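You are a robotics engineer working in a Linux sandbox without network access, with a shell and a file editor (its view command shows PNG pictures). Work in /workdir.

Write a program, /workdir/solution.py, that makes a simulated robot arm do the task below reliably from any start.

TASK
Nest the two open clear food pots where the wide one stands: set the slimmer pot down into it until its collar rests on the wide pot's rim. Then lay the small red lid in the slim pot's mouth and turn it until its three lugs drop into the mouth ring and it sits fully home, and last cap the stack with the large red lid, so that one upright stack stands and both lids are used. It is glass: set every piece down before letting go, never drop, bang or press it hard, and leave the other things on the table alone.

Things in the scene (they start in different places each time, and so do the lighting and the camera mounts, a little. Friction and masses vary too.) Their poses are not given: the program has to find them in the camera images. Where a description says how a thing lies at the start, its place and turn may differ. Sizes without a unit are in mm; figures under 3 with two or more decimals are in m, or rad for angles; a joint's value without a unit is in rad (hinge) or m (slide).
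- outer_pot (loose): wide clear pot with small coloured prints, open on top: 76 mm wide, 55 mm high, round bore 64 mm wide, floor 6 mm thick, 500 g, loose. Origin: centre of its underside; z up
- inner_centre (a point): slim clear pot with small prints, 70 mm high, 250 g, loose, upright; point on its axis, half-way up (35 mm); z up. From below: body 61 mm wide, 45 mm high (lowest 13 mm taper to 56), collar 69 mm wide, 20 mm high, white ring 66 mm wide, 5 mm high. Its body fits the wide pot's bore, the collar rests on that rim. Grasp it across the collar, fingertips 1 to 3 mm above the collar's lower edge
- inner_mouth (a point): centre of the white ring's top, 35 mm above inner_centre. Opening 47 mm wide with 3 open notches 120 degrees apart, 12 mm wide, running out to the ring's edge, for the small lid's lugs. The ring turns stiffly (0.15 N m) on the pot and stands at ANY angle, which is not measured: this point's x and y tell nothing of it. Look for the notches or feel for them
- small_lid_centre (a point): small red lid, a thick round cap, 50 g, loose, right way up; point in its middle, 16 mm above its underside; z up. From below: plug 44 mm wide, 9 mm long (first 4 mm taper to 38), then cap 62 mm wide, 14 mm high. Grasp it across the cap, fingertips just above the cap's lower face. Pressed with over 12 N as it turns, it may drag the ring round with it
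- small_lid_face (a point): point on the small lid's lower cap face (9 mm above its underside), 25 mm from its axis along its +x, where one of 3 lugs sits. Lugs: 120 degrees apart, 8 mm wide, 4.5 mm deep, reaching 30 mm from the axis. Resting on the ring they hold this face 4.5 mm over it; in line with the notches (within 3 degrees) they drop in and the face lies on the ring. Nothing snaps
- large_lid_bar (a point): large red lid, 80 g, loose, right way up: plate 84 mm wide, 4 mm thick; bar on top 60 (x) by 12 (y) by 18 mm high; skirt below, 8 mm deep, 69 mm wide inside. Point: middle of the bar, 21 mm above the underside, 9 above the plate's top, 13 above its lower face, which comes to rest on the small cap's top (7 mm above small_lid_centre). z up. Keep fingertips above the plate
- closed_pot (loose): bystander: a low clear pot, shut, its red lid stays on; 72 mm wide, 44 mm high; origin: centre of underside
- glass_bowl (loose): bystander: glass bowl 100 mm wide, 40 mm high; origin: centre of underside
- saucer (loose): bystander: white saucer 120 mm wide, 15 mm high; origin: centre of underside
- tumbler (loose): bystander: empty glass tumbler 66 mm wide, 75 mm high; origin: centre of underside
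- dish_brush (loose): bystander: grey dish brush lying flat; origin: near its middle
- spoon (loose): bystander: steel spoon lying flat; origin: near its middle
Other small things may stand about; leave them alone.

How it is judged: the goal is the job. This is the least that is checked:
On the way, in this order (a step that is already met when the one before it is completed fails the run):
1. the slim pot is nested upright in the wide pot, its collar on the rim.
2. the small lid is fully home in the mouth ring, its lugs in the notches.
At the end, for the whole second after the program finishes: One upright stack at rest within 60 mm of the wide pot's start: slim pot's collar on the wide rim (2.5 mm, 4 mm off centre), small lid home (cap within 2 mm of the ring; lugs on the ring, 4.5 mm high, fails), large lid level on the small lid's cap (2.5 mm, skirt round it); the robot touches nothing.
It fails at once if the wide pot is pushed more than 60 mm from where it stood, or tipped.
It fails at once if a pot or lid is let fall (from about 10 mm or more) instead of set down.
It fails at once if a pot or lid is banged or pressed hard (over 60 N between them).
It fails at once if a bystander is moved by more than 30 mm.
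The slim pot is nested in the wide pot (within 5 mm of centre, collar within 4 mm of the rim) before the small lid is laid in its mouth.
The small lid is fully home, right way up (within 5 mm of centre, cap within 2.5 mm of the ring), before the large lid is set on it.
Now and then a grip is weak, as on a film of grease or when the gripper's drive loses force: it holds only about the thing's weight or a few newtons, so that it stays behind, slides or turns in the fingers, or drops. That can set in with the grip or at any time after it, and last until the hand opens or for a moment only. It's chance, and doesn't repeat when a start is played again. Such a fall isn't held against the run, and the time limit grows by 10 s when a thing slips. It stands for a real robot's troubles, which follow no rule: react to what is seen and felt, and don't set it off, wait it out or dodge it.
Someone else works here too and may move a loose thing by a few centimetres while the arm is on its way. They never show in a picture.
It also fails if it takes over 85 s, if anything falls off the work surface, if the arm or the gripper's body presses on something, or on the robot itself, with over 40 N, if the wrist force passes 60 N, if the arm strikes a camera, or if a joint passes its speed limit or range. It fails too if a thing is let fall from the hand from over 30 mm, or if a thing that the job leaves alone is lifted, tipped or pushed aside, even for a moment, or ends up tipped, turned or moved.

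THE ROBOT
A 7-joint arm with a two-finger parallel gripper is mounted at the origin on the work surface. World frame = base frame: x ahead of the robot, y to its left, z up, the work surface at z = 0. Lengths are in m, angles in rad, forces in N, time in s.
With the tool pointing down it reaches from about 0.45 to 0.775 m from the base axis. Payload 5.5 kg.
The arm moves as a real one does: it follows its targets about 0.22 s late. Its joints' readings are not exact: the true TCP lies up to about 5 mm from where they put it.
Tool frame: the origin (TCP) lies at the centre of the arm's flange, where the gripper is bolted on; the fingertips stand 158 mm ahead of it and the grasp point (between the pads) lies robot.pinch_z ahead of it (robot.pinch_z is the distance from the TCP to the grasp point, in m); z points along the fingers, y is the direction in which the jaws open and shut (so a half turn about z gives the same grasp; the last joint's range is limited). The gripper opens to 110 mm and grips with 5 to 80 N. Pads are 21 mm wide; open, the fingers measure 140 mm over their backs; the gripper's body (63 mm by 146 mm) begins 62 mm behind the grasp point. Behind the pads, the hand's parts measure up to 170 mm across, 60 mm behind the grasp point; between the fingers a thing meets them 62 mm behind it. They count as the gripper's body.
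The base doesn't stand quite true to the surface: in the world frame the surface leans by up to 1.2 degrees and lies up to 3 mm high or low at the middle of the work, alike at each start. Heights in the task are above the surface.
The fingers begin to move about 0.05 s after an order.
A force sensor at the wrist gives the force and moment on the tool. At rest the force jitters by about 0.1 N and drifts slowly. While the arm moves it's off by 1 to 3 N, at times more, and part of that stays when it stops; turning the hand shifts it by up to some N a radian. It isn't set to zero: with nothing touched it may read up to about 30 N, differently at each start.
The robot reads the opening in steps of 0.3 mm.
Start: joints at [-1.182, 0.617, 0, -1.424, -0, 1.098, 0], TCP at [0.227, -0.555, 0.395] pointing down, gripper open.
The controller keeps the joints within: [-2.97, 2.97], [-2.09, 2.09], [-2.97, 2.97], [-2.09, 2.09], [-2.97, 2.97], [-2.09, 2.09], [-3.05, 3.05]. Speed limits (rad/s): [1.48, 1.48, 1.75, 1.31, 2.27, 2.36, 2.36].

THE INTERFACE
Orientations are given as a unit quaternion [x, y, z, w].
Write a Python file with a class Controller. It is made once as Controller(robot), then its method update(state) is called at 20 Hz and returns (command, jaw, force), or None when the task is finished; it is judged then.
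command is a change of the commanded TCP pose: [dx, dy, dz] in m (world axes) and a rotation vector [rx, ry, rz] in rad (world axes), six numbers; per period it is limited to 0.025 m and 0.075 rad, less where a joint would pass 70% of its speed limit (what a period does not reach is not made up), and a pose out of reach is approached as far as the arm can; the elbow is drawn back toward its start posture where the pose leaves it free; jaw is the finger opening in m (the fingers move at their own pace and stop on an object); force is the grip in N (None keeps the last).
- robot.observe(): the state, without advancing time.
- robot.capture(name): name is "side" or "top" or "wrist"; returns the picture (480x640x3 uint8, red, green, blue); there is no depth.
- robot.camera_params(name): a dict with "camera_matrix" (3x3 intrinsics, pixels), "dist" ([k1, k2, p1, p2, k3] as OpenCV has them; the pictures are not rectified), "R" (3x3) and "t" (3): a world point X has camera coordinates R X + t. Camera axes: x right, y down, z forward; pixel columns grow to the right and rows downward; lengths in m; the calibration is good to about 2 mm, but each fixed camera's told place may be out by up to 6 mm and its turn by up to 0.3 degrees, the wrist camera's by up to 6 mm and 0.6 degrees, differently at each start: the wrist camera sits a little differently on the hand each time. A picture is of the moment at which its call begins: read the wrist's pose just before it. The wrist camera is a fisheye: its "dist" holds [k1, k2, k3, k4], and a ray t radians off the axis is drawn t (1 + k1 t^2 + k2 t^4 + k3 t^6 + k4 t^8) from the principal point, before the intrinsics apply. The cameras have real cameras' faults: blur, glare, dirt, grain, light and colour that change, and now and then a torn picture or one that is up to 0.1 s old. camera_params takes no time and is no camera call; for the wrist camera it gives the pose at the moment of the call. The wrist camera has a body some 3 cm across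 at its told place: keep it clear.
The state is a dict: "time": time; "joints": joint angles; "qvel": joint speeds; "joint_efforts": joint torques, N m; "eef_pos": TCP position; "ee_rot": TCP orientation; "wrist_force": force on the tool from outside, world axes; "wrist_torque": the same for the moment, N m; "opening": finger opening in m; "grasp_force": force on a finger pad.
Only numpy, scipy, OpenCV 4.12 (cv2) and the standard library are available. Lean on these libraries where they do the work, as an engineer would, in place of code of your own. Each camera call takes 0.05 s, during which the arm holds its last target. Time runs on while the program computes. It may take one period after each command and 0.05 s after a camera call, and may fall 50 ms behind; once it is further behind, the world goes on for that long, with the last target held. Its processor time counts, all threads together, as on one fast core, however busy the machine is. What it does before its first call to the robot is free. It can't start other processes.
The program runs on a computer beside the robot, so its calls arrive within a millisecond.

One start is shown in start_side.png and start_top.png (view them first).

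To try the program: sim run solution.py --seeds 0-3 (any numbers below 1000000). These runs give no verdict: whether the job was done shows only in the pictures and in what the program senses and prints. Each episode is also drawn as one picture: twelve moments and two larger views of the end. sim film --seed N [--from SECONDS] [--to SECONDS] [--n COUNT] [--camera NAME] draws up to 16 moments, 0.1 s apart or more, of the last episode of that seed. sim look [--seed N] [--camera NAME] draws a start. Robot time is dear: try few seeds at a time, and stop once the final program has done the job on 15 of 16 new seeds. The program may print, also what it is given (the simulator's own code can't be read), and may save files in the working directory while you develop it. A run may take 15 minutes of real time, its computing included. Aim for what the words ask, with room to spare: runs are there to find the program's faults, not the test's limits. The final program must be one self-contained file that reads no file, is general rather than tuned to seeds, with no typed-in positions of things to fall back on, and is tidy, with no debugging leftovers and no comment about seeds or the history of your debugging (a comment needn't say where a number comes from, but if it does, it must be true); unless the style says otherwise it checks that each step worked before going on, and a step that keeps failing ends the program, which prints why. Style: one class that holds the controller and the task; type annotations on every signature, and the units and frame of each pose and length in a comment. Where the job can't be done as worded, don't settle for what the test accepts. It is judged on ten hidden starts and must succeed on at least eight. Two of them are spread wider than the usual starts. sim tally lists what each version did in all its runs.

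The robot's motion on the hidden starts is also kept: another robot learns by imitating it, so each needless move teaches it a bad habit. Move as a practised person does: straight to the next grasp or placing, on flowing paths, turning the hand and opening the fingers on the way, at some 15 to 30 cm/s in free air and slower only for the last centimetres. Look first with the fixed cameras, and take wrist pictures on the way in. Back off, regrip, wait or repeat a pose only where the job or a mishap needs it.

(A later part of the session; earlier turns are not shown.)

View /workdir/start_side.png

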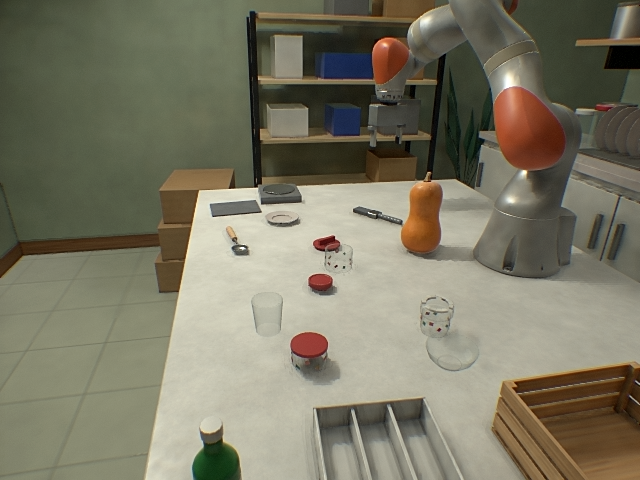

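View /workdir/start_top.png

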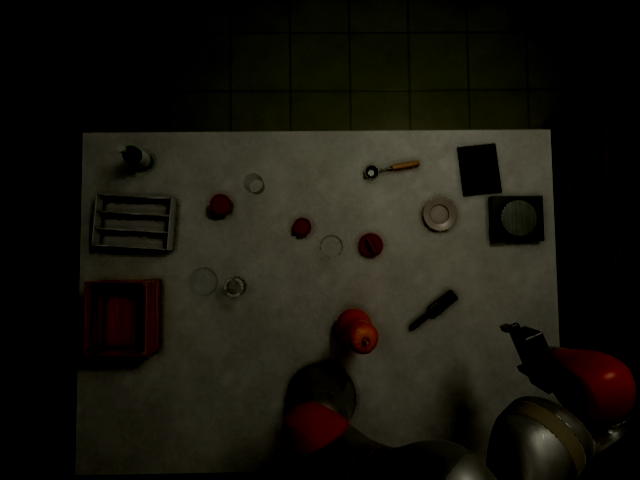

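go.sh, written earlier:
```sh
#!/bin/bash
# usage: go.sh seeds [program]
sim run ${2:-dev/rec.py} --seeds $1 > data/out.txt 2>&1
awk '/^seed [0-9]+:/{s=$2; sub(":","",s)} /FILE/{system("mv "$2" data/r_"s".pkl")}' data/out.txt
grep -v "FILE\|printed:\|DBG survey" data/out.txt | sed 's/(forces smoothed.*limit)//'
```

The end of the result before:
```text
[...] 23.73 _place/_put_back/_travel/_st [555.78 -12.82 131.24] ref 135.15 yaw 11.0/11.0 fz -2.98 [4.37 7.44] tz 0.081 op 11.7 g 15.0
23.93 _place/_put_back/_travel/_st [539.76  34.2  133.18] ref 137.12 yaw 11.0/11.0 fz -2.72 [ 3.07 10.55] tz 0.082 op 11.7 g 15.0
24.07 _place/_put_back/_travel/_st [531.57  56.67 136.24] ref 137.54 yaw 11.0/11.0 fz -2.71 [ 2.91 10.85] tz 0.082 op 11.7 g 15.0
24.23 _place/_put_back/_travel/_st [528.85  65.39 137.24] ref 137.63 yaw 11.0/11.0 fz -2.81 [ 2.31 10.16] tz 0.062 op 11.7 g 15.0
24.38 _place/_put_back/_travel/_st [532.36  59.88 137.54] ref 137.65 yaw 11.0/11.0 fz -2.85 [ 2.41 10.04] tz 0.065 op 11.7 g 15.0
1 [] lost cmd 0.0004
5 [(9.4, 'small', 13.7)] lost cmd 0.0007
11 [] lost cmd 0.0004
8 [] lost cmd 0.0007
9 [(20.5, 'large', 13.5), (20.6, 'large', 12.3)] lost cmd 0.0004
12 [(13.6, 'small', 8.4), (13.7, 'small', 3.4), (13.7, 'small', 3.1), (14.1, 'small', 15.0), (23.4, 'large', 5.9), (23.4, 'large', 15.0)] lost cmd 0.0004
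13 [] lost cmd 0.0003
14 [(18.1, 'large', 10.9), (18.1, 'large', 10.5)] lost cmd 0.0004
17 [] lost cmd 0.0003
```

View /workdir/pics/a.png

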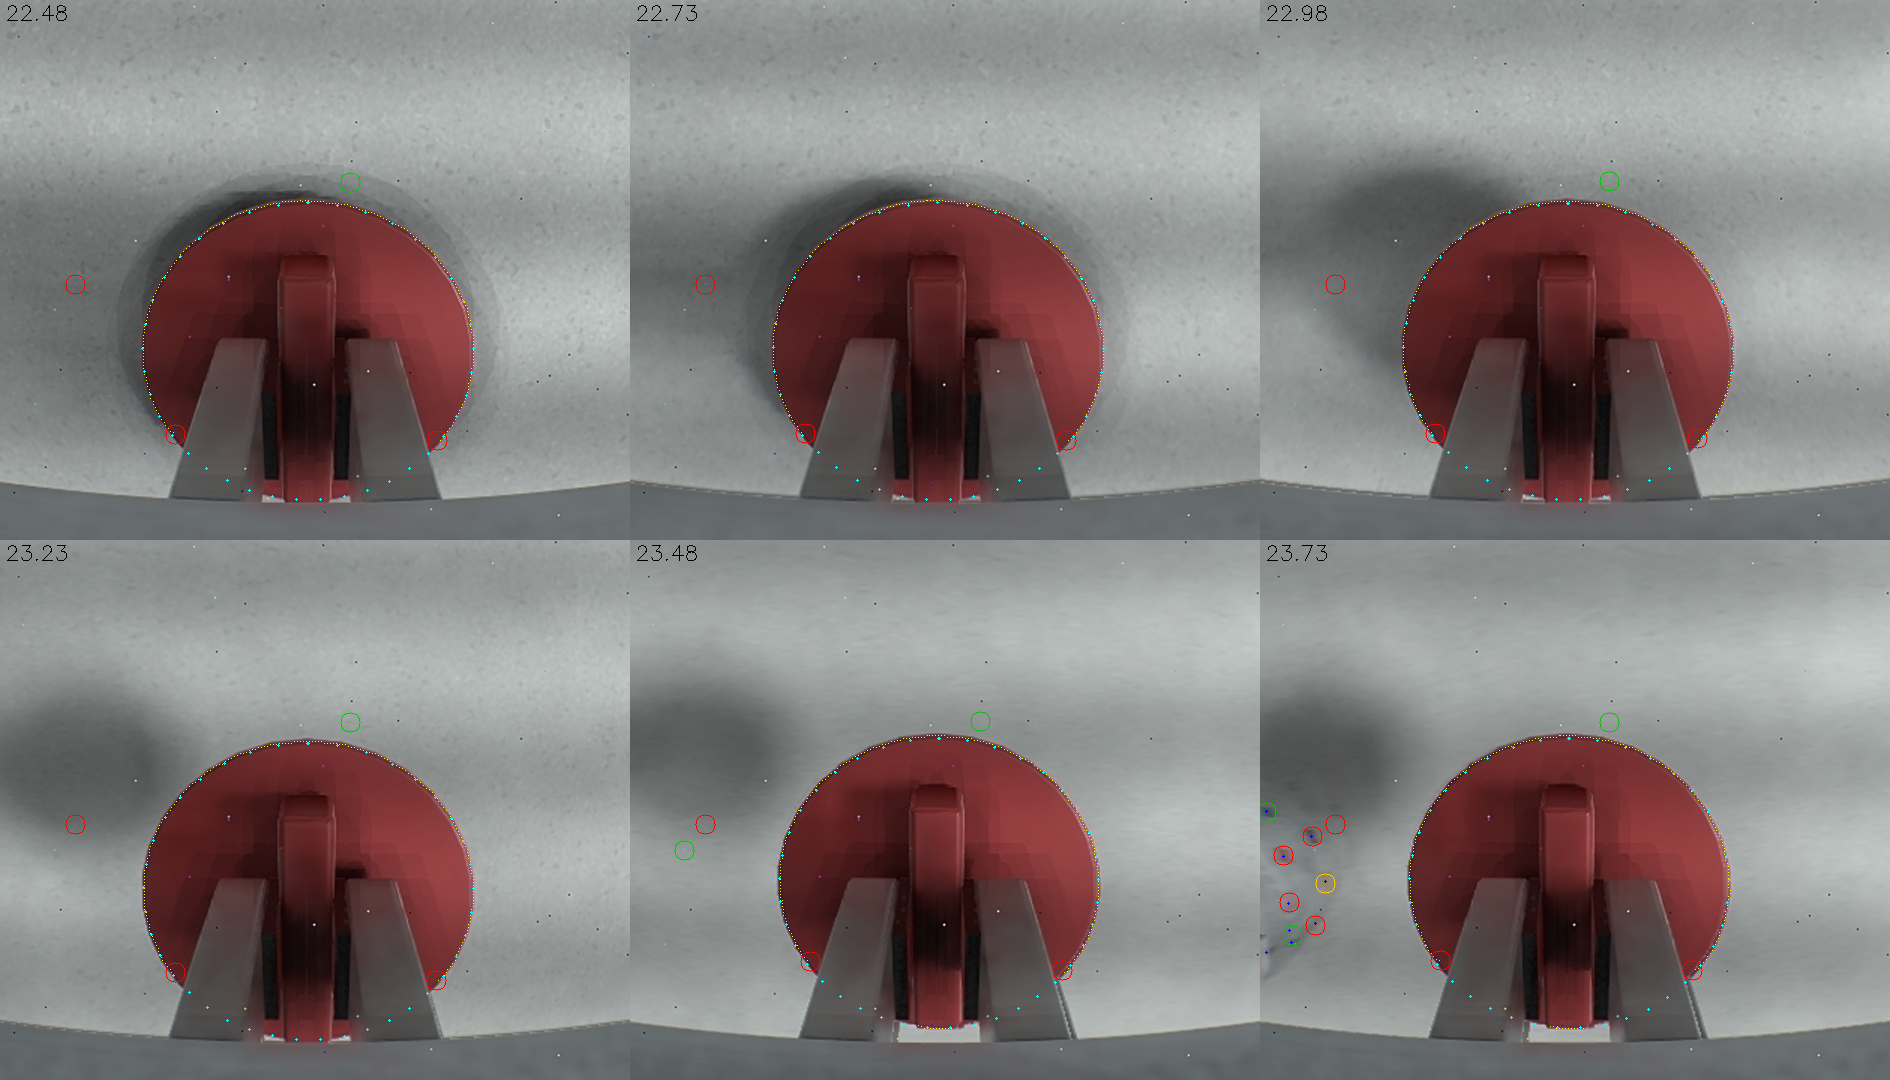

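```bash
cd /workdir; sed -i 's/len(V)\/\/70/len(V)\/\/110/' dev/ba.py; python3 dev/ba.py 1 5 11 8 9 12 13 14 17 | grep -v facing; cat > dev/zs.py <<'E'
import sys; sys.path.insert(0,'dev')
from show import *
R=[]
for sd in sys.argv[1:]:
    D=load(sd); I=[d for d in D['ims'] if 'fits' in d]; r=[]
    for n in S.MOVES:
        d=[d for d in I if d['held']==n][0]; r.append(d['pieces'][n]['pos'][2])
    for n in S.MOVES:
        d=[d for d in I if d['watch'][0]==n and d['held'] is None][-1]; r.append(d['post'][n][0][2]-S.MOVES[n].seat)
    d=[d for d in I if d['held']=='slim'][-1]; r.append(d['post']['wide'][0][2])
    R.append(np.array(r)*1e3); print(sd,R[-1],d['post']['wide'][0][:2]*1e3, D['eye'].centre*1e3)
print('pick slim/small/large, seated slim/small/large, wide'); print(np.mean(R,0),np.std(R,0))
E
python3 dev/zs.py 1 5 11 8 9 12 13 14 17
```

```text
slim 118 dh [ 0.    0.01  0.    0.52  0.28  0.05 -0.3  -0.65 -0.21 -0.02  0.27] da [ 0.08  0.41  0.22 -0.15 -0.04 -0.3  -0.11 -0.09 -0.06  0.09  0.11]
   h [21.0, 27.3, 21.0, 23.8, 34.1, 23.9, 22.7, 18.4, 29.2, 26.4, 32.6]
wide 55 dh [ 0.05  0.11  0.38 -0.12 -0.64 -0.76 -0.16 -0.33  0.53  0.26  0.51] da [ 0.01  0.07  0.09  0.13  0.07 -0.25  0.01 -0.23 -0.13  0.22  0.04]
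   h [19.3, 16.6, 20.7, 16.9, 13.2, 24.2, 28.1, 13.2, 21.7, 12.1, 22.3]
1 [-0.1  0.5 -0.4  0.  -1.5 -1.4  0.5] [575.5  32.3] [ 74.   -5.1 136.4]
5 [ 0.7 -0.4 -0.5  0.6 -1.1 -1.4 -1. ] [417.2 103.4] [ 67.9   0.4 139.7]
11 [ 1.9 -0.6 -0.3  0.2 -0.5 -1.6 -0.7] [451.9  44.7] [ 76.6  -0.2 139.2]
8 [ 0.6  1.6  0.1  0.3 -0.3 -1.  -2.5] [447.5  33.6] [ 73.4  -3.4 136. ]
9 [-1.4 -0.6  0.7 -0.7 -0.8 -1.2 -0. ] [585.3 -59.5] [ 72.8   0.6 135.1]
12 [-0.2  0.3  0.  -0.5 -0.6 -1.3 -0.3] [486.7 127.4] [ 69.9  -1.3 133.5]
13 [-0.6 -0.4  0.3 -0.7 -1.1 -1.2  2.3] [524.2 123.5] [ 72.8   1.5 134.1]
14 [-1.7 -0.3  0.  -0.6 -1.  -1.1 -0.5] [601.4 -28. ] [ 74.8   0.5 135.9]
17 [-1.1 -0.7  0.6  0.7 -0.6 -1.1  0.2] [455.2 -97.9] [ 68.5  -2.4 133.3]
pick slim/small/large, seated slim/small/large, wide
[-0.2 -0.1  0.1 -0.1 -0.8 -1.3 -0.2] [1.1 0.7 0.4 0.5 0.4 0.2 1.2]
```

```bash
cd /workdir; cat > /tmp/e7.py <<'E'
import sys,re; sys.path.insert(0,'/workdir/dev')
from ed import Ed
e=Ed()
e.s=re.sub(r'\n *print\("DBG.*','',e.s)
e.r("(0.0210, 0.0273, 0.0210, 0.0233, 0.0338, 0.0239, 0.0230, 0.0191, 0.0294, 0.0264, 0.0323)","(0.0210, 0.0273, 0.0210, 0.0237, 0.0340, 0.0239, 0.0228, 0.0186, 0.0293, 0.0264, 0.0325)")
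e.r("(0.0193, 0.0165, 0.0203, 0.0170, 0.0138, 0.0250, 0.0283, 0.0135, 0.0212, 0.0118, 0.0218)","(0.0193, 0.0166, 0.0206, 0.0169, 0.0134, 0.0244, 0.0282, 0.0133, 0.0216, 0.0120, 0.0222)")
e.r("tips=0.0485","tips=0.0477"); e.r("tips=0.0125","tips=0.0115"); e.r("tips=0.0170","tips=0.0152")
e.r("play: how far it may slide down\n# the pads and still be placed (m). grip: N.","play: how far it may slide down\n# the pads on being lifted before it is taken afresh (m). grip: N.")
e.r("level=0.0, slack=0.004,","level=0.0, slack=0.0012 if name in PRINTS else 0.004,")
e.r("wide.slack = slim.slack = 0.0005","wide.slack = slim.slack = 0.0005")
e.r("        piece.level, piece.doubt, piece.sightings = piece.pos[2], 0.01, 0\n","""        piece.level, piece.doubt, piece.sightings = piece.pos[2], 0.01, 0
        piece.slack = max(piece.slack, 0.004)
        self.clear_height = piece.level + SIZES[name][1] + 0.005
""")
e.r("        self.dt = PERIOD\n\n","        self.dt = PERIOD\n        self.clear_height = 0.0  # m, table frame: above it the fingers are clear of what they let go\n\n")
e.r("ATTEMPTS = 5","REACH = (0.416, 0.79)  # m from the base's axis, with the hand pointing down\nATTEMPTS = 5")
e.fn('_grip_is_sound','''
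    def _grip_is_sound(self) -> bool:
        """Whether the held piece sits in the fingers well enough to go on. A grip that gives is tightened."""
        move, slide = MOVES[self.held], self.offset - self.grasp_offset  # m, hand frame
        if not self._is_gripped():
            return self._fail("it slipped out of the fingers")
        if slide[2] < -0.002 or self.squeeze < 0.7 * move.grip:
            self.grip = 2 * move.grip
        just_lifted = np.linalg.norm(self.pos[:2] - self.pieces[self.held].pos[:2]) < 0.02
        if just_lifted and slide[2] < -move.play or slide[2] > 0.005 or abs(slide[0]) > 0.007 or abs(self.lean) > 0.08:
            return self._fail("it slid in the fingers")
        return self.time < self.held_seen + 1.5 or self._fail("it is not seen in the fingers")
''')
e.r('''                self.offset, self.held_seen = np.median(self.offsets, 0), self.time
                self.held_yaw, self.lean = pose[3:]
''','''                offset = np.median(self.offsets, 0)
                slid = np.any(np.abs(offset - self.grasp_offset - [0.0, 0.0, 0.001]) > [0.0012, 0.0012, 0.003])
                self.offset = offset if slid else self.grasp_offset
                self.held_seen, self.held_yaw, self.lean = self.time, pose[3], pose[4]
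''')
e.r('''            if pose is not None:
                if name == "large":
                    pose[3], contrast = self._find_bar(picture[..., 0].astype(np.float32), camera, pose[:3], hidden)
                    if contrast < 0.012:  # no bar: the closed pot's lid, or a poor view
                        continue
                self._note_sighting(piece, pose, np.linalg.norm(pose[:3] - camera.centre))
''','''            if pose is None or self._is_taken(name, pose[:2]):
                continue
            if name == "large":
                pose[3], contrast = self._find_bar(picture[..., 0].astype(np.float32), camera, pose[:3], hidden)
                if contrast < 0.012:  # no bar: the closed pot's lid, or a poor view
                    continue
            self._note_sighting(piece, pose, np.linalg.norm(pose[:3] - camera.centre))

    def _is_taken(self, name: str, place: Array) -> bool:
        """Whether a piece on the surface cannot be at place (m, table frame) because another stands there."""
        standing = [piece for piece in self.pieces.values() if piece.level < 0.005 and piece.name != self.held]
        return (any(piece.name == name for piece in standing)
                and any(np.linalg.norm(piece.pos[:2] - place) < 0.04 for piece in standing if piece.name != name))
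''')
e.r('''        for reach in (0.005, 0.002, 0.001):
            passes = offsets(pose, rays)
            on_rim = np.abs(np.linalg.norm(passes, axis=1) - size) < reach
            if on_rim.sum() < 30:
                return None
            if reach > 0.001:''','''        for reach in (0.004, 0.0012, 0.0008):
            passes = offsets(pose, rays)
            on_rim = np.abs(np.linalg.norm(passes, axis=1) - size) < reach
            if on_rim.sum() < 30:
                return None
            if reach > 0.001:''')
e.r('''self._gaussian((pose - prior) / doubt)]

                pose = least_squares(misfit, pose, x_scale=np.minimum(doubt, 0.01), loss="soft_l1", max_nfev=8).x''','''self._gaussian((pose - prior) / doubt)]

                pose = least_squares(misfit, pose, x_scale=np.minimum(doubt, 0.01), loss="soft_l1", max_nfev=8).x''')
e.r('''        pose[:2] += (np.array(np.unravel_index(np.argmax(votes), votes.shape)) - half) * cell
''','''        jump = (np.array(np.unravel_index(np.argmax(votes), votes.shape)) - half) * cell
''')
e.r('''        for reach in (0.004, 0.0012, 0.0008):
            passes = offsets(pose, rays)
            on_rim = np.abs(np.linalg.norm(passes, axis=1) - size) < reach
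            if on_rim.sum() < 30:
                return None
            if reach > 0.001:
                def misfit(pose: Array) -> Array:
                    off = (np.linalg.norm(offsets(pose, rays[on_rim]), axis=1) - size) / 0.0004
                    return np.r_[off, self._gaussian((pose - prior) / doubt)]

                pose = least_squares(misfit, pose, x_scale=np.minimum(doubt, 0.01), loss="soft_l1", max_nfev=8).x
        sectors = np.unique(np.floor(np.arctan2(*passes[on_rim].T) * 18 / np.pi))
        if len(sectors) < 17 or abs(pose[2] - prior[2]) > 0.02:
            return None
        return pose''','''        def gaps(pose: Array, rays: Array) -> Array:
            return np.linalg.norm(offsets(pose, rays), axis=1) - size

        def misfit(pose: Array, rays: Array) -> Array:
            return np.r_[gaps(pose, rays) / 0.0004, self._gaussian((pose - prior) / doubt)]

        def refine(pose: Array, reach: float) -> Array:
            for limit in (reach, 0.0008):
                pose = least_squares(misfit, pose, args=(rays[np.abs(gaps(pose, rays)) < limit],),
                                     x_scale=np.minimum(doubt, 0.01), loss="soft_l1", max_nfev=8).x
            return pose

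        # Another red thing may run into the outline, so a fit that keeps close to the prior competes with a wider one.
        poses = (refine(prior, 0.001), refine(prior + np.r_[jump, 0.0, 0.0, 0.0], 0.004))
        pose = max(poses, key=lambda pose: np.sum(np.exp(-(gaps(pose, rays) / 0.0004) ** 2)))
        rim = offsets(pose, rays[np.abs(gaps(pose, rays)) < 0.0009])
        sectors = np.unique(np.floor(np.arctan2(rim[:, 1], rim[:, 0]) * 18 / np.pi))
        return pose if len(sectors) >= 17 and abs(pose[2] - prior[2]) < 0.02 else None''')
e.r("        pose = prior.copy()\n","")
e.fn('_grasp_height','''
    def _grasp_height(self, name: str, yaw: float) -> float:
        """Height of the fingertips on a piece (m, piece frame) at a yaw (rad, table frame).

        The large lid is taken higher where the gripper's body would come down on the stack.
        """
        stack = np.abs((self.pieces["wide"].pos - self.pieces[name].pos) @ self._turn(yaw))  # m, hand axes
        gap = max(stack[0] - 0.032, stack[1] - 0.085) - SIZES["small"][0]
        on_surface = self.pieces[name].level < 0.005
        return MOVES[name].tips + (name == "large" and on_surface) * np.interp(gap, (0.005, 0.015), (0.007, 0.0))
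''')
e.r('''        tips = self._grasp_height(name)
''','')
e.r("piece.pos[2] + tips, turned]","piece.pos[2] + self._grasp_height(name, turned), turned]")
e.r("SIZES[name][1] - tips + 0.006","SIZES[name][1] - move.tips + 0.006")
e.fn('_travel','''
    def _travel(self, target: str | None, aim: Callable[[], Array], gate: float, cruise: float,
                jaw: float | None = None) -> Steps:
        """Arch over the other things to aim() (x, y, z in m, yaw in rad, table frame), watching the target.

        The fingertips cross at the height cruise (m, table frame) and stay gate (m) above the aim until
        the target is confirmed beneath them. jaw (m) is set on the way. An empty hand ends at rest,
        a full one still sinking slowly. Returns whether the hand arrived.
        """
        label = LABELS[target or self.held]
        margin = 0.0015 if self.held else 0.004  # m off the aim at which the last descent may start
        clear = -np.inf if self.held else min(self.clear_height, cruise - 0.005)
        aligned, start, waiting_since = False, self.time, self.time
        while self.time < start + 12.0:
            goal = aim()
            reach = np.linalg.norm(goal[:2])
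            goal[:2] *= np.clip(reach, *REACH) / reach
            away = np.linalg.norm(goal[:2] - self.ref[:2]) + 0.025 * abs(goal[3] - self.ref[3])
            above = self.ref[2] - goal[2]
            settling = aligned and not self.held and above < 0.002
            self.watch = [target] if target and not settling and (self.held or away < 0.25) else []
            self.look_every = 4 if away > 0.15 else 2
            if self.held and not (self._grip_is_sound() if target else self._is_gripped()):
                return False

            if aligned:
                aligned = away < 0.005
            elif away < margin and (above > 0.003 or not self.held):
                # The stack may be hidden by the piece in the hand: an earlier sighting will do after a moment.
                age = np.inf if self.held and self.time > waiting_since + 0.5 else 0.6
                aligned = not target or self._is_confirmed(target, margin, age)
                if aligned and abs(reach - np.linalg.norm(goal[:2])) > 1.5 * margin:
                    return self._fail(f"the {label} is out of reach")
            if away > 0.005 or aligned:
                waiting_since = self.time
            elif self.time > waiting_since + 1.5:
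                return self._fail(f"the {label} is not seen where it was")

            if aligned and self.held:
                if above < 0.001:
                    return True
                yield from self._steer(goal - [0.0, 0.0, 0.01, 0.0], min(0.15, 0.03 + 6.0 * above))
            elif aligned:
                self.jaw = max(self.jaw, jaw)
                if abs(self.pos[2] - goal[2]) < 0.0012 and away < 0.0015:
                    return True
                yield from self._steer(goal, 0.15)
            else:
                arch = np.sqrt(1 - (1 - np.clip((away - margin) / 0.06, 0, 1)) ** 2)
                floor = goal[2] + gate + max(cruise - goal[2] - gate, 0.0) * arch
                glide = min(self.ref[2], floor + 0.35 * max(away - 0.06, 0.0))
                if self.pos[2] >= clear:
                    clear, self.jaw = -np.inf, jaw or self.jaw
                near = away < 0.005 and (above > 0 or not self.held)
                free = near or self.ref[2] >= max(floor - 0.002 - 0.035 * arch, clear)
                yield from self._steer(np.r_[goal[:2], max(floor, glide, clear + 0.005), goal[3]], 0.18, free)
        return self._fail(f"the hand does not get to the {label}")
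''')
e.r("seat + 0.4 * LUG_DEPTH","seat + 0.35 * LUG_DEPTH")
e.r("(0.002 if name == \"small\" and not felt else 0.0032)","(0.0017 if name == \"small\" and not felt else 0.003)")
e.save()
r=Ed('/workdir/dev/rec.py')
r.r("    def update(s,st):","""    def _lower(s,ex,*a):
        z=yield from super()._lower(ex,*a); s.notes.append(f'{s.held} touch {(s.pos[2]-ex)*1e3:.1f} slide {np.round((s.offset-s.grasp_offset)*1e3,1)}'); return z
    def _check_seated(s,n,*a):
        e=s.pieces[n].pos-s.pieces['wide'].pos-np.r_[s.top,s.rise+S.MOVES[n].seat]; print(f'{s.time:.1f}','; '.join(s.notes),'| seen',np.round(e*1e3,1)); s.notes=[]; return super()._check_seated(n,*a)
    def _note_sighting(s,p,pose,d):
        a=p.pos.copy(); super()._note_sighting(p,pose,d)
        if np.linalg.norm((a-p.pos)[:2])>.008: s.notes.append(f'JUMP {p.name} {s.time:.1f} {np.round((p.pos-a)*1e3)}')
    notes=[]
    def inject(s,out): return out
    def update(s,st):""")
r.r("        return out\n","        return out and s.inject(out)\n")
r.save()
E
python3 /tmp/e7.py; cat > dev/held.py <<'E'
import sys; sys.path.insert(0,'dev')
from show import *
for sd in sys.argv[1:]:
    D=load(sd); c=S.Controller(None); c.eye=D['eye']
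    for n in ('small','large'):
      o=[];t=time.process_time()
      for d in D['ims']:
        if d.get('held')!=n: continue
        c.opening=d['opening']; p=c._fit_disc(n,c.eye,c._red_outlines(c._chroma(np.load(d['file'])),c._hand_mask()),np.r_[d['offset'],0,0],np.array([.003,.001,.006,.2,1e-4]),.012); o.append(np.nan if p is None else p[2]*1e3)
      print(sd,n,np.array(o),round((time.process_time()-t)/len(o),3))
E
OPENCV_FOR_THREADS_NUM=1 OMP_NUM_THREADS=1 python3 dev/held.py 12 8 1 17; dev/go.sh 22-27
```

```text
12 small [-13.5 -13.7 -14.  -14.4 -14.3 -14.2 -14.3 -14.4 -14.3 -14.1] 0.016
12 large [-17.9 -18.1 -18.3 -18.4 -23.8 -23.6 -17.4 -17.6 -17.8 -17.9 -16.7 -16.6 -16.7 -16.4 -15.9 -17.  -17.7] 0.019
8 small [-14.7 -15.  -15.3 -15.3 -15.1 -15.1 -14.9 -14.9 -14.9 -14.8] 0.019
8 large [-17.9 -18.  -18.1 -18.1 -17.6 -17.8 -17.6 -17.8 -18.  -18.1] 0.018
1 small [-13.7 -13.9 -13.9 -14.7 -14.4 -14.6 -14.4 -14.5 -14.6 -14.1] 0.017
1 large [-17.6 -17.9 -18.1 -18.2 -17.8 -17.6 -17.9 -17.8 -17.8 -17.8] 0.016
17 small [-12.1 -12.2 -12.7 -12.7 -11.9 -12.  -12.4 -12.3 -12.5 -12.5 -12.4] 0.017
17 large [-23.2 -23.3 -23.5 -23.5 -23.6 -23.5 -23.5 -23.5 -23.5 -23.5 -23.4] 0.017
seed 22: ran (24.44 s, 0.24 s of it while the program computed)
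  peaks : {'wrist_N': 15.12, 'joint_speed': 0.55}
    6.5 slim touch 0.8 slide [0. 0. 0.] | seen [-1.   0.2 -0.1]
    17.2 small touch -0.5 slide [0. 0. 0.]; small touch -4.4 slide [0. 0. 0.] | seen [-0.2 -0.6 -0.3]
    22.5 large touch 0.6 slide [0. 0. 0.] | seen [ 0.4  0.2 -0.8]
    The stack is complete after 23.1 s.
seed 23: stopped at 4.43 s: the force at the wrist passed 60 N (4.43 s, 0.2 s of it while the program computed)
  peaks : {'wrist_N': 65.31, 'joint_speed': 0.3}; upsets: ['inner_pot was moved 27 mm at 3.1 s']
seed 24: ran (23.97 s, 0.22 s of it while the program computed)
  peaks : {'wrist_N': 14.23, 'joint_speed': 0.49}; upsets: ['inner_pot was moved 35 mm at 3.6 s']
    8.1 JUMP slim 3.9 [-29. -16.   0.]; slim touch 1.4 slide [0. 0. 0.] | seen [ 0.1 -0.5 -0.6]
    16.5 small touch 0.2 slide [0. 0. 0.]; small touch -4.3 slide [0. 0. 0.] | seen [ 0.1  0.1 -0.8]
    22.0 JUMP large 17.4 [ 12. -12.   6.]; large touch 1.7 slide [0. 0. 0.] | seen [-0.4 -0.5  0.1]
    The stack is complete after 22.7 s.
seed 25: ran (25.32 s, 0.37 s of it while the program computed)
  peaks : {'wrist_N': 16.23, 'joint_speed': 0.44}
    6.4 JUMP slim 1.2 [ 8.  4. -0.]; JUMP wide 4.0 [ 8.  1. -0.]; slim touch 0.1 slide [0. 0. 0.] | seen [ 0.3 -0.1  1.3]
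    17.7 small touch -0.1 slide [0. 0. 0.]; small touch -4.5 slide [0. 0. 0.] | seen [-0.4 -0.1 -0.6]
    23.4 large touch -0.1 slide [-0.4  0.  -5.5] | seen [ 0.2  0.2 -0.2]
    The stack is complete after 24.0 s.
seed 26: ran (21.37 s, 0.32 s of it while the program computed)
  peaks : {'wrist_N': 14.14, 'joint_speed': 0.44}
    6.7 slim touch 1.4 slide [0. 0. 0.] | seen [ 0.  -0.5  1.4]
    14.1 small touch -0.5 slide [0. 0. 0.]; small touch -4.5 slide [0. 0. 0.] | seen [-0.1 -0.  -0.8]
    19.4 JUMP large 14.2 [  9. -14.  -1.]; large touch 0.2 slide [0. 0. 0.] | seen [-0.2 -0.2 -0.3]
    The stack is complete after 20.1 s.
seed 27: ran (26.28 s, 0.28 s of it while the program computed)
  peaks : {'wrist_N': 13.31, 'joint_speed': 0.54}; upsets: ['inner_pot was moved 32 mm at 3.8 s']
    10.2 JUMP slim 4.7 [-16.  24.  -7.]; slim touch -0.4 slide [0. 0. 0.] | seen [ 0.   0.  -0.9]
    19.1 small touch -0.6 slide [ 0.1 -0.  -4.2]; small touch -4.5 slide [ 0.1 -0.  -4.2] | seen [1.4 0.1 0.7]
    24.3 large touch -0.2 slide [0. 0. 0.] | seen [-0.1 -0.3 -1.3]
    The stack is complete after 25.0 s.
6 run
```

```bash
cd /workdir && cat -n solution.py | sed -n 1,420p
```

```bash
cd /workdir && cat -n solution.py | sed -n 420,760p
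```

```bash
cd /workdir && cat -n solution.py | sed -n '760,$p'
```

```bash
cd /workdir && cat dev/rec.py dev/show.py dev/go.sh dev/tr.py dev/ed.py; python3 dev/show.py 23 2.0 4.5
```

```text
     1	"""Nest the slim pot in the wide pot, turn the small lid home in its mouth, cap it with the large lid.
     2	
     3	The fixed cameras find the pieces roughly. The wrist camera, calibrated against the hand's own
     4	outline, follows them on the way in: the pots by their prints, the lids by their red outlines.
     5	Every piece is set down by touch, and the small lid's notches are found by feel.
     6	
     7	Lengths are in m, angles in rad, forces in N and times in s. The frames are:
     8	  world  the robot's base frame; used only where the program talks to the robot.
     9	  table  origin on the work surface under the base, z along the surface's normal, x ahead.
    10	  hand   origin midway between the fingertips, z up the fingers, x toward the wrist camera,
    11	         y along the jaws' travel. Its turn about the table's z is the hand's yaw.
    12	  piece  origin at the centre of a piece's underside, z up its axis.
    13	"""
    14	from __future__ import annotations
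    15	
    16	from collections import deque
    17	from itertools import product
    18	from types import SimpleNamespace
    19	from typing import Any, Callable, Generator
    20	
    21	import cv2
    22	import numpy as np
    23	from scipy.ndimage import center_of_mass, map_coordinates
    24	from scipy.optimize import least_squares
    25	from scipy.spatial.distance import pdist
    26	from scipy.spatial.transform import Rotation
    27	
    28	Array = np.ndarray
    29	Camera = SimpleNamespace  # K, dist, fisheye; R (frame -> camera axes) and centre (m) in one frame
    30	Piece = SimpleNamespace  # see Controller._new_piece
    31	Steps = Generator[None, None, Any]  # yields once per control period
    32	
    33	# The cell. The surface is z = a x + b y + c in the world frame (m), as measured on this robot.
    34	SURFACE = (-0.0033, -0.0167, 0.005)
    35	TIP = 0.158  # m from the TCP to the fingertips
    36	TOOL_TO_HAND = np.diag([-1.0, 1.0, -1.0])
    37	SHOULDER, UPPER_ARM, FOREARM, WRIST = 0.36, 0.42, 0.40, 0.126  # m, link lengths
    38	PERIOD = 0.05  # s
    39	LEAD = 0.07  # s by which the targets run ahead, to make up for part of the arm's lag
    40	JOINT_STEP = 0.63 * PERIOD * np.array([1.48, 1.48, 1.31, 2.36, 2.36])  # rad, joints 1 2 4 6 7
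    41	
    42	# The hand as the wrist camera sees it, hand frame (m); y is counted outward from a pad's face.
    43	PAD_X, PAD_Y, PAD_Z = 0.01014, 0.0032, 0.026
    44	FINGER_X, FINGER_Y = 0.01077, 0.01424
    45	BODY_X, BODY_Z = 0.0246, 0.0774
    46	
    47	# Each pot has 11 prints evenly spaced round its wall: their colours, and for each pot the
    48	# radius and the heights (m, piece frame), as measured in wrist pictures.
    49	RED, GREEN, YELLOW = 0, 1, 2
    50	PRINT_COLOURS = np.array([RED, GREEN, RED, YELLOW] * 3)[:11]
    51	PRINTS = {
    52	    "slim": (0.0308, (0.0210, 0.0273, 0.0210, 0.0237, 0.0340, 0.0239, 0.0228, 0.0186, 0.0293, 0.0264, 0.0325)),
    53	    "wide": (0.0384, (0.0193, 0.0166, 0.0206, 0.0169, 0.0134, 0.0244, 0.0282, 0.0133, 0.0216, 0.0120, 0.0222)),
    54	}
    55	# The red disc of each lid: radius, lower and upper height (m, piece frame).
    56	DISCS = {"small": (0.0303, 0.0088, 0.0225), "large": (0.0414, 0.010, 0.0124), "closed": (0.0355, 0.041, 0.044)}
    57	# Radius and height of each piece (m).
    58	SIZES = {"wide": (0.038, 0.055), "slim": (0.0345, 0.070), "small": (0.031, 0.023),
    59	         "large": (0.042, 0.030), "closed": (0.036, 0.044)}
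    60	# How each piece is held and placed. width, opening: across the jaws (m). tips: height of the
    61	# fingertips, piece frame (m). entry, seat: height of its underside above the wide pot's underside
    62	# where it first reaches into the stack and where it is home (m). play: how far it may slide down
    63	# the pads on being lifted before it is taken afresh (m). grip: N.
    64	MOVES = {
    65	    "slim": SimpleNamespace(width=0.069, opening=0.085, tips=0.0477, entry=0.055, seat=0.010, play=0.009, grip=20.0),
    66	    "small": SimpleNamespace(width=0.062, opening=0.076, tips=0.0115, entry=0.080, seat=0.071, play=0.004, grip=15.0),
    67	    "large": SimpleNamespace(width=0.012, opening=0.036, tips=0.0152, entry=0.094, seat=0.086, play=0.005, grip=15.0),
    68	}
    69	LABELS = {"wide": "wide pot", "slim": "slim pot", "small": "small lid", "large": "large lid"}
    70	LUG_DEPTH = 0.0045  # m
    71	
    72	# The part of the surface that the fixed cameras search, table frame (m).
    73	GRID_ORIGIN, GRID_STEP, GRID_SHAPE = np.array([0.25, -0.55]), 0.0025, (260, 440)
    74	
    75	SPEED, ACCELERATION = 0.26, 0.7  # m/s and m/s^2 in free air
    76	TURN_SPEED, TURN_ACCELERATION = 0.95, 3.0  # rad/s and rad/s^2
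    77	TOUCH_SPEED = 0.0045  # m/s at which a piece meets its seat
    78	PRESS = 6.0  # N on the small lid while it is turned
    79	REACH = (0.416, 0.79)  # m from the base's axis, with the hand pointing down
    80	ATTEMPTS = 5
    81	
    82	
    83	class Controller:
    84	    """Runs the task as a generator that advances by one step in each control period."""
    85	
    86	    def __init__(self, robot: Any) -> None:
    87	        self.robot = robot
    88	        normal = np.array([-SURFACE[0], -SURFACE[1], 1.0])
    89	        self.table_R = Rotation.align_vectors([normal], [[0.0, 0.0, 1.0]])[0].as_matrix()  # table -> world
    90	        self.table_origin = np.array([0.0, 0.0, SURFACE[2]])  # m, world frame
    91	        self.pieces = {name: self._new_piece(name) for name in SIZES}
    92	        self.job = self._task()
    93	        self.eye: Camera | None = None  # the wrist camera, hand frame
    94	        self.clutter = np.zeros(GRID_SHAPE, np.float32)  # 0 to 1 on the search grid
    95	
    96	        # What was last sensed: the hand's pose (m, rad, table frame), its speed, the jaws.
    97	        self.time = 0.0
    98	        self.pos, self.R, self.yaw = np.zeros(3), np.eye(3), 0.0
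    99	        self.velocity, self.yaw_rate = np.zeros(3), 0.0  # m/s and rad/s, table frame
   100	        self.opening, self.squeeze = 0.0, 0.0  # m and N
   101	        self.lift_forces: deque[float] = deque(maxlen=10)  # N up the table's z, not zeroed
   102	
   103	        # Where the hand is being led: x, y, z (m) and yaw (rad) in the table frame, and their rates.
   104	        self.ref, self.ref_rate = np.zeros(4), np.zeros(4)
   105	        self.sent: tuple[Array, Rotation] | None = None  # commanded TCP pose (m), world frame
   106	        self.jaw, self.grip = 0.11, 20.0
   107	        self.dt = PERIOD
   108	        self.clear_height = 0.0  # m, table frame: above it the fingers are clear of what they let go
   109	
   110	        self.held: str | None = None
   111	        self.offset = np.zeros(3)  # m, the held piece's origin in the hand frame
   112	        self.offsets: deque[Array] = deque(maxlen=3)  # its latest sightings
   113	        self.grasp_offset = np.zeros(3)  # m, the same when the jaws closed
   114	        self.held_yaw = 0.0  # rad, the held piece's yaw in the hand frame
   115	        self.held_seen = 0.0  # s, when it was last seen in the hand
   116	        self.lean = 0.0  # rad, the held piece's tilt about the jaws' axis
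   117	        self.top = np.zeros(2)  # m, the stack's top piece from the wide pot's axis, table frame
   118	        self.rise = 0.0  # m by which the stack's top is seen above its nominal height
   119	        self.watch: list[str] = []  # the pieces that the wrist camera follows
   120	        self.look_every, self.look_in = 2, 2  # in periods
   121	        self.done: list[str] = []  # the pieces that are home
   122	        self.trouble = ""
   123	
   124	    @staticmethod
   125	    def _new_piece(name: str) -> Piece:
   126	        """pos (m) and yaw (rad) are in the table frame, prints (m) in the piece's.
   127	
   128	        level is the height at which its underside is expected (m, table frame), give or take slack (m).
   129	        absent lists places (m, table frame) where the wrist camera did not find it.
   130	        doubt (m) is that of pos; sightings counts the wrist pictures that agree with it, the last at seen (s).
   131	        """
   132	        prints = colours = None
   133	        if name in PRINTS:
   134	            radius, heights = PRINTS[name]
   135	            angles = np.arange(11) * 2 * np.pi / 11
   136	            prints, colours = np.c_[radius * np.cos(angles), radius * np.sin(angles), heights], PRINT_COLOURS
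   137	        return Piece(name=name, pos=np.zeros(3), yaw=0.0, prints=prints, colours=colours,
   138	                     level=0.0, slack=0.0012 if name in PRINTS else 0.004, doubt=0.01, sightings=0, seen=-np.inf, absent=[])
   139	
   140	    # ------------------------------------------------------------------ the control period
   141	
   142	    def update(self, state: dict) -> tuple[Array, float, float] | None:
   143	        self._sense(state)
   144	        if self.sent is None:
   145	            self.sent = (np.array(state["eef_pos"]), Rotation.from_quat(state["ee_rot"]))
   146	            self.ref = np.r_[self.pos, self.yaw]
   147	        looked = bool(self.watch) and self.look_in <= 0
   148	        if looked:
   149	            self._look()
   150	            self.look_in = self.look_every
   151	        self.look_in -= 1
   152	        # A picture holds the last target for one more period: share that time between two steps.
   153	        self.dt = PERIOD * (1 + 0.5 * looked + 0.5 * (bool(self.watch) and self.look_in <= 0))
   154	        try:
   155	            next(self.job)
   156	        except StopIteration:
   157	            return None
   158	        return self._command(), self.jaw, self.grip
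   159	
   160	    def _sense(self, state: dict) -> None:
   161	        tool = Rotation.from_quat(state["ee_rot"]).as_matrix()
   162	        self.R = self.table_R.T @ tool @ TOOL_TO_HAND
   163	        pos = self.table_R.T @ (state["eef_pos"] + TIP * tool[:, 2] - self.table_origin)
   164	        yaw = self.ref[3] + self._wrap(np.arctan2(self.R[1, 0], self.R[0, 0]) - self.ref[3])
   165	        elapsed = state["time"] - self.time
   166	        if self.sent is not None and elapsed > 0:
   167	            self.velocity, self.yaw_rate = (pos - self.pos) / elapsed, (yaw - self.yaw) / elapsed
   168	        self.time, self.pos, self.yaw = state["time"], pos, yaw
   169	        self.opening, self.squeeze = state["opening"], state["grasp_force"]
   170	        self.lift_forces.append(float(self.table_R[:, 2] @ state["wrist_force"]))
   171	
   172	    def _command(self) -> Array:
   173	        """The step to the reference (m, rad, world axes), kept so short that the arm takes all of it."""
   174	        target = self.ref + LEAD * self.ref_rate
   175	        tool = Rotation.from_matrix(self.table_R @ self._turn(target[3]) @ TOOL_TO_HAND)
   176	        tcp = self.table_origin + self.table_R @ (target[:3] + [0.0, 0.0, TIP])
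   177	        sent_tcp, sent_tool = self.sent
   178	        move, turn = tcp - sent_tcp, (tool * sent_tool.inv()).as_rotvec()
   179	        joints = self._joints(tcp, turn[2]) - self._joints(sent_tcp, 0.0)
   180	        excess = max(1.0, np.linalg.norm(move) / 0.0245, np.linalg.norm(turn) / 0.074,
   181	                     np.max(np.abs(joints) / JOINT_STEP))
   182	        move, turn = move / excess, turn / excess
   183	        self.sent = (sent_tcp + move, Rotation.from_rotvec(turn) * sent_tool)
   184	        return np.r_[move, turn]
   185	
   186	    @staticmethod
   187	    def _joints(tcp: Array, yaw: float) -> Array:
   188	        """Joints 1, 2, 4, 6 and 7 (rad) with the tool pointing down at tcp (m, world frame)."""
   189	        out, up = np.hypot(tcp[0], tcp[1]), tcp[2] + WRIST - SHOULDER
   190	        elbow = np.arccos(np.clip((out**2 + up**2 - UPPER_ARM**2 - FOREARM**2) / (2 * UPPER_ARM * FOREARM), -1, 1))
   191	        shoulder = np.arctan2(out, up) - np.arctan2(FOREARM * np.sin(elbow), UPPER_ARM + FOREARM * np.cos(elbow))
   192	        base = np.arctan2(tcp[1], tcp[0])
   193	        return np.array([base, shoulder, -elbow, np.pi - shoulder - elbow, base - yaw])
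   194	
   195	    # ------------------------------------------------------------------ the task
   196	
   197	    def _task(self) -> Steps:
   198	        if not (self._calibrate_eye() and self._survey(list(SIZES))):
   199	            print(f"Stopping: {self.trouble}.")
   200	            return
   201	        for name in MOVES:
   202	            for _ in range(ATTEMPTS):
   203	                if (yield from self._pick(name)) and (yield from self._place(name)):
   204	                    self.done.append(name)
   205	                    break
   206	                print(f"{self.time:.1f} s, {LABELS[name]}: {self.trouble}.")
   207	            else:
   208	                print(f"Stopping: the {LABELS[name]} is not in place after {ATTEMPTS} attempts.")
   209	                yield from self._withdraw()
   210	                return
   211	        yield from self._withdraw()
   212	        print(f"The stack is complete after {self.time:.1f} s.")
   213	
   214	    def _fail(self, why: str) -> bool:
   215	        self.trouble = why
   216	        return False
   217	
   218	    def _pick(self, name: str) -> Steps:
   219	        """Reach for a piece and close the jaws on it. Returns whether it is in the hand."""
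   220	        piece, move = self.pieces[name], MOVES[name]
   221	        yaw = self.ref[3] if np.linalg.norm(piece.pos[:2] - self.pos[:2]) < 0.005 else self._grasp_yaw(name)
   222	
   223	        def aim() -> Array:
   224	            turned = self._nearest_yaw(piece.yaw, piece.pos) if name == "large" else yaw
   225	            return np.r_[piece.pos[:2], piece.pos[2] + self._grasp_height(name, turned), turned]
   226	
   227	        if not (yield from self._travel(name, aim, SIZES[name][1] - move.tips + 0.006, 0.115, move.opening)):
   228	            yield from self._search(name)
   229	            return False
   230	        if name != "slim" and piece.pos[2] < self.pieces["wide"].level - 0.007:
   231	            return self._fail("it lies upside down")
   232	        self.watch = []
   233	        self.jaw, self.grip = move.width - 0.01, move.grip
   234	        self.ref[2], self.ref_rate[:] = max(self.ref[2], self.pos[2] - 0.0008), 0.0
   235	        start = self.time
   236	        while self.squeeze < 0.7 * move.grip and self.time < start + 0.5:
   237	            yield
   238	        width, squeeze = self.opening, self.squeeze
   239	        if abs(width - move.width) > 0.004 or squeeze < 0.7 * move.grip:
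   240	            yield from self._open(name)
   241	            return self._fail(f"the jaws closed to {1000 * width:.0f} mm with {squeeze:.0f} N")
   242	        self.held, self.held_yaw, self.held_seen, self.lean = name, piece.yaw - self.yaw, self.time, 0.0
   243	        self.offset = self.grasp_offset = self.R.T @ (piece.pos - self.pos) * [1.0, 0.0, 1.0]
   244	        self.offsets.extend([self.offset] * 3)
   245	        return True
   246	
   247	    def _place(self, name: str) -> Steps:
   248	        """Carry the held piece to the stack, seat it and let go. Returns whether it is home."""
   249	        piece, wide, move = self.pieces[name], self.pieces["wide"], MOVES[name]
   250	        yaw = self._carry_yaw()
   251	
   252	        def aim() -> Array:
   253	            entry = wide.pos + np.r_[self.top, self.rise + move.entry + 0.002]
   254	            return np.r_[entry - self._turn(yaw) @ self.offset, yaw]
   255	
   256	        in_stack = np.linalg.norm(piece.pos[:2] - wide.pos[:2]) < 0.006 and piece.pos[2] < wide.pos[2] + move.entry - 0.002
   257	        for _ in range(3):
   258	            if not in_stack and not (yield from self._travel("wide", aim, 0.005, self._carry_height(name))):
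   259	                if not self._grip_is_sound():
   260	                    break
   261	                self._survey(["wide"])
   262	                continue
   263	            self.watch = []
   264	            seat = wide.pos[2] + self.rise + move.seat - self.offset[2]  # m, the fingertips' height with the piece home
   265	            first = seat + (LUG_DEPTH if name == "small" else 0.0)
   266	            zero = yield from self._lower(first, seat - 0.003)
   267	            if self.pos[2] > first + 0.003 and not in_stack:
   268	                self.trouble, wide.doubt, wide.sightings = "it catches on the rim", 0.01, 0
   269	                continue
   270	            felt = False
   271	            if name == "small" and self.pos[2] > seat + 0.35 * LUG_DEPTH:
   272	                felt = yield from self._turn_home(zero)
   273	            yield from self._open(name)
   274	            return self._check_seated(name, felt)
   275	        why = self.trouble
   276	        yield from self._put_back(name)
   277	        return self._check_seated(name) or self._fail(why)
   278	
   279	    def _check_seated(self, name: str, felt: bool = False) -> bool:
   280	        """Judge the pictures taken on letting go, and make a seated piece part of the stack.
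   281	
   282	        felt: whether the hand followed the small lid's lugs down into the notches.
   283	        """
   284	        piece, slim, wide = self.pieces[name], self.pieces["slim"], self.pieces["wide"]
   285	        if not piece.sightings:
   286	            return self._fail("it is not seen on the stack")
   287	        error = piece.pos - wide.pos - np.r_[self.top, self.rise + MOVES[name].seat]  # m, table frame
   288	        if not -0.004 < error[2] < (0.0017 if name == "small" and not felt else 0.003) or np.linalg.norm(error[:2]) > 0.005:
   289	            return self._fail(f"it lies {np.round(1000 * error, 1)} mm from its seat")
   290	        self.top = piece.pos[:2] - wide.pos[:2]
   291	        if name == "slim":
   292	            wide.pos[2] = wide.level = slim.pos[2] - MOVES["slim"].seat
   293	            wide.slack = slim.slack = 0.0005
   294	            slim.level = slim.pos[2]
   295	        elif name == "small":
   296	            self.rise = error[2]
   297	        # From here on the prints of both pots show where the stack stands.
   298	        nested = (slim.prints @ self._turn(slim.yaw).T + slim.pos - wide.pos) @ self._turn(wide.yaw)
   299	        wide.prints, wide.colours = np.r_[wide.prints[:11], nested], np.tile(PRINT_COLOURS, 2)
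   300	        return True
   301	
   302	    def _turn_home(self, zero: float) -> Steps:
   303	        """Turn the small lid under a light press until its lugs drop, and follow them down.
   304	
   305	        zero is the force (N) read with nothing touched. Returns whether the lugs went in.
   306	        """
   307	        axis = self.ref[:2] + (self._turn(self.ref[3]) @ self.offset)[:2]  # m, table frame
   308	        way = -np.sign(self._wrap(self.ref[3] - np.arctan2(axis[1], axis[0]))) or 1.0
   309	        start = self.ref[3]
   310	
   311	        def lead(yaw: float, z: float) -> None:
   312	            self.ref = np.r_[axis - (self._turn(yaw) @ self.offset)[:2], z, yaw]
   313	
   314	        rate, since, presses = 0.0, self.time, deque(maxlen=4)
   315	        while abs(self.ref[3] - start) < 2.6 and (rate or self.time < since + 1.0):
   316	            press = self.lift_forces[-1] - zero
   317	            if rate and press < 0.4 * np.median(presses):
   318	                lead(self.yaw + 0.07 * way, self.ref[2])  # on to the middle of the notches
   319	                ring = self.pos[2]
   320	                yield from self._lower(ring, ring - LUG_DEPTH - 0.0015, 4.5)
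   321	                if self.pos[2] < ring - 0.6 * LUG_DEPTH:
   322	                    return True
   323	                rate, since = 0.0, self.time
   324	                continue
   325	            presses.append(press)
   326	            settled = self.time > since + 0.33
   327	            if rate or settled and 0.6 * PRESS < press < 1.6 * PRESS:
   328	                rate = min(rate + 2.0 * self.dt, 0.55)
   329	            lead(self.ref[3] + way * rate * self.dt, self.ref[2] + settled * np.clip(press - PRESS, -6, 15) * 1e-4 * self.dt)
   330	            yield
   331	        return False
   332	
   333	    def _lower(self, expected: float, limit: float, touch: float = 2.2) -> Steps:
   334	        """Lower the hand until it feels a contact of touch (N), expected at one height, or reaches the limit.
   335	
   336	        Both are heights of the fingertips (m, table frame). Returns the force reading (N) of the free hand.
   337	        """
   338	        goal = np.r_[self.ref[:2], limit, self.ref[3]]
   339	        slow = 0  # periods
   340	        while True:
   341	            slow = slow + 1 if abs(self.velocity[2]) < 0.012 else 0
   342	            zero = float(np.median(list(self.lift_forces)[:-3]))
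   343	            rises = np.array(self.lift_forces)[-3:] - zero
   344	            # In a weak grip the piece slides up the pads, and the force stays low but steady.
   345	            if rises[-1] > (touch if slow else 5.0) or slow > 6 and rises.min() > 0.4 * touch:
   346	                self.ref[2], self.ref_rate[:] = self.pos[2], 0.0
   347	                return zero
   348	            if self.pos[2] < limit + 0.0004 or not self._is_gripped():
   349	                return zero
   350	            yield from self._steer(goal, np.clip(6.0 * (self.ref[2] - expected - 0.0006), TOUCH_SPEED, 0.07))
   351	
   352	    def _open(self, name: str) -> Steps:
   353	        """Open the jaws and take a fresh look at the piece, which may have left them already, and the pots under it."""
   354	        piece, wide, move = self.pieces[name], self.pieces["wide"], MOVES[name]
   355	        if self.held:
   356	            piece.pos, piece.yaw = self.pos + self.R @ self.offset, self.held_yaw + self.yaw
   357	        on_stack = np.linalg.norm(piece.pos[:2] - wide.pos[:2]) < 0.02
   358	        if self.held and not self._is_gripped():
   359	            piece.pos[2] = wide.level + (move.seat if on_stack else 0.0)
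   360	        piece.level, piece.doubt, piece.sightings = piece.pos[2], 0.01, 0
   361	        piece.slack = max(piece.slack, 0.004)
   362	        self.clear_height = piece.level + SIZES[name][1] + 0.005
   363	        pots = [pot for pot in PRINTS if on_stack and pot != name and name != "large"]
   364	        if pots:
   365	            wide.prints, wide.colours = wide.prints[:11], wide.colours[:11]
   366	        for pot in pots:
   367	            self.pieces[pot].doubt = 0.002
   368	        self.held, self.watch, self.jaw = None, [], move.opening
   369	        rest, start = self.ref + 0.1 * self.ref_rate, self.time
   370	        while self.time < start + 1.0 and (self.opening < self.jaw - 0.003 or piece.sightings < 2):
   371	            if self.opening > move.width + 0.002 and np.linalg.norm(self.velocity) < 0.03:
   372	                self.watch, self.look_every = [name, *pots], 1
   373	            yield from self._steer(rest)
   374	
   375	    def _put_back(self, name: str) -> Steps:
   376	        """Set a badly held piece down where it was picked up, and open the hand."""
   377	        origin, yaw = self.pieces[name].pos, self.ref[3]
   378	
   379	        def aim() -> Array:
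   380	            return np.r_[origin + [0.0, 0.0, 0.008] - self._turn(yaw) @ self.offset, yaw]
   381	
   382	        if self._is_gripped() and (yield from self._travel(None, aim, 0.005, self._carry_height(name))):
   383	            ground = origin[2] - self.offset[2]
   384	            yield from self._lower(ground + 0.003, origin[2] - self.grasp_offset[2] - 0.003)
   385	        yield from self._open(name)
   386	
   387	    def _search(self, name: str) -> Steps:
   388	        """Lift the hand out of the side camera's way and find a lost piece on the surface again."""
   389	        yield from self._withdraw()
   390	        piece = self.pieces[name]
   391	        if piece.seen == -np.inf:  # never seen from close by: the fixed cameras took something else for it
   392	            piece.absent.append(piece.pos[:2])
   393	        piece.level = self.pieces["wide"].level
   394	        self._survey([other for other in SIZES if other == "closed" or other in MOVES and other not in self.done])
   395	
   396	    def _withdraw(self) -> Steps:
   397	        """Lift the open hand clear of the stack."""
   398	        self.watch = []
   399	        goal = np.r_[self.ref[:2], max(self.ref[2], 0.15), self.ref[3]]
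   400	        while self.pos[2] < goal[2] - 0.004:
   401	            yield from self._steer(goal)
   402	
   403	    # ------------------------------------------------------------------ choosing grasps
   404	
   405	    def _grasp_yaw(self, name: str) -> float:
   406	        """The yaw (rad, table frame) that keeps the fingers clear of a round piece's neighbours with little turning."""
   407	        piece, move = self.pieces[name], MOVES[name]
   408	        bearing = np.arctan2(piece.pos[1], piece.pos[0])
   409	        yaws = bearing + np.linspace(-1.7, 1.7, 69)
   410	        cost = 0.3 * np.abs(yaws - np.clip(self.ref[3], bearing - 0.5, bearing + 0.5))
   411	        across = np.c_[-np.sin(yaws), np.cos(yaws)]
   412	        for side in (across, -across):
   413	            backs = piece.pos[:2] + side * (move.opening / 2 + FINGER_Y)
   414	            cells = (backs + 0.01 * side - GRID_ORIGIN) / GRID_STEP
   415	            cost += 0.6 * map_coordinates(self.clutter, cells.T, order=1)
   416	            for other in self.pieces.values():
   417	                radius, height = SIZES[other.name]
   418	                if other is not piece and other.pos[2] + height > piece.pos[2] + move.tips - 0.01:
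   419	                    gap = np.linalg.norm(backs - other.pos[:2], axis=1) - radius - FINGER_X
   420	                    cost += np.clip(1 - gap / 0.025, 0, None) ** 2 * 3
```

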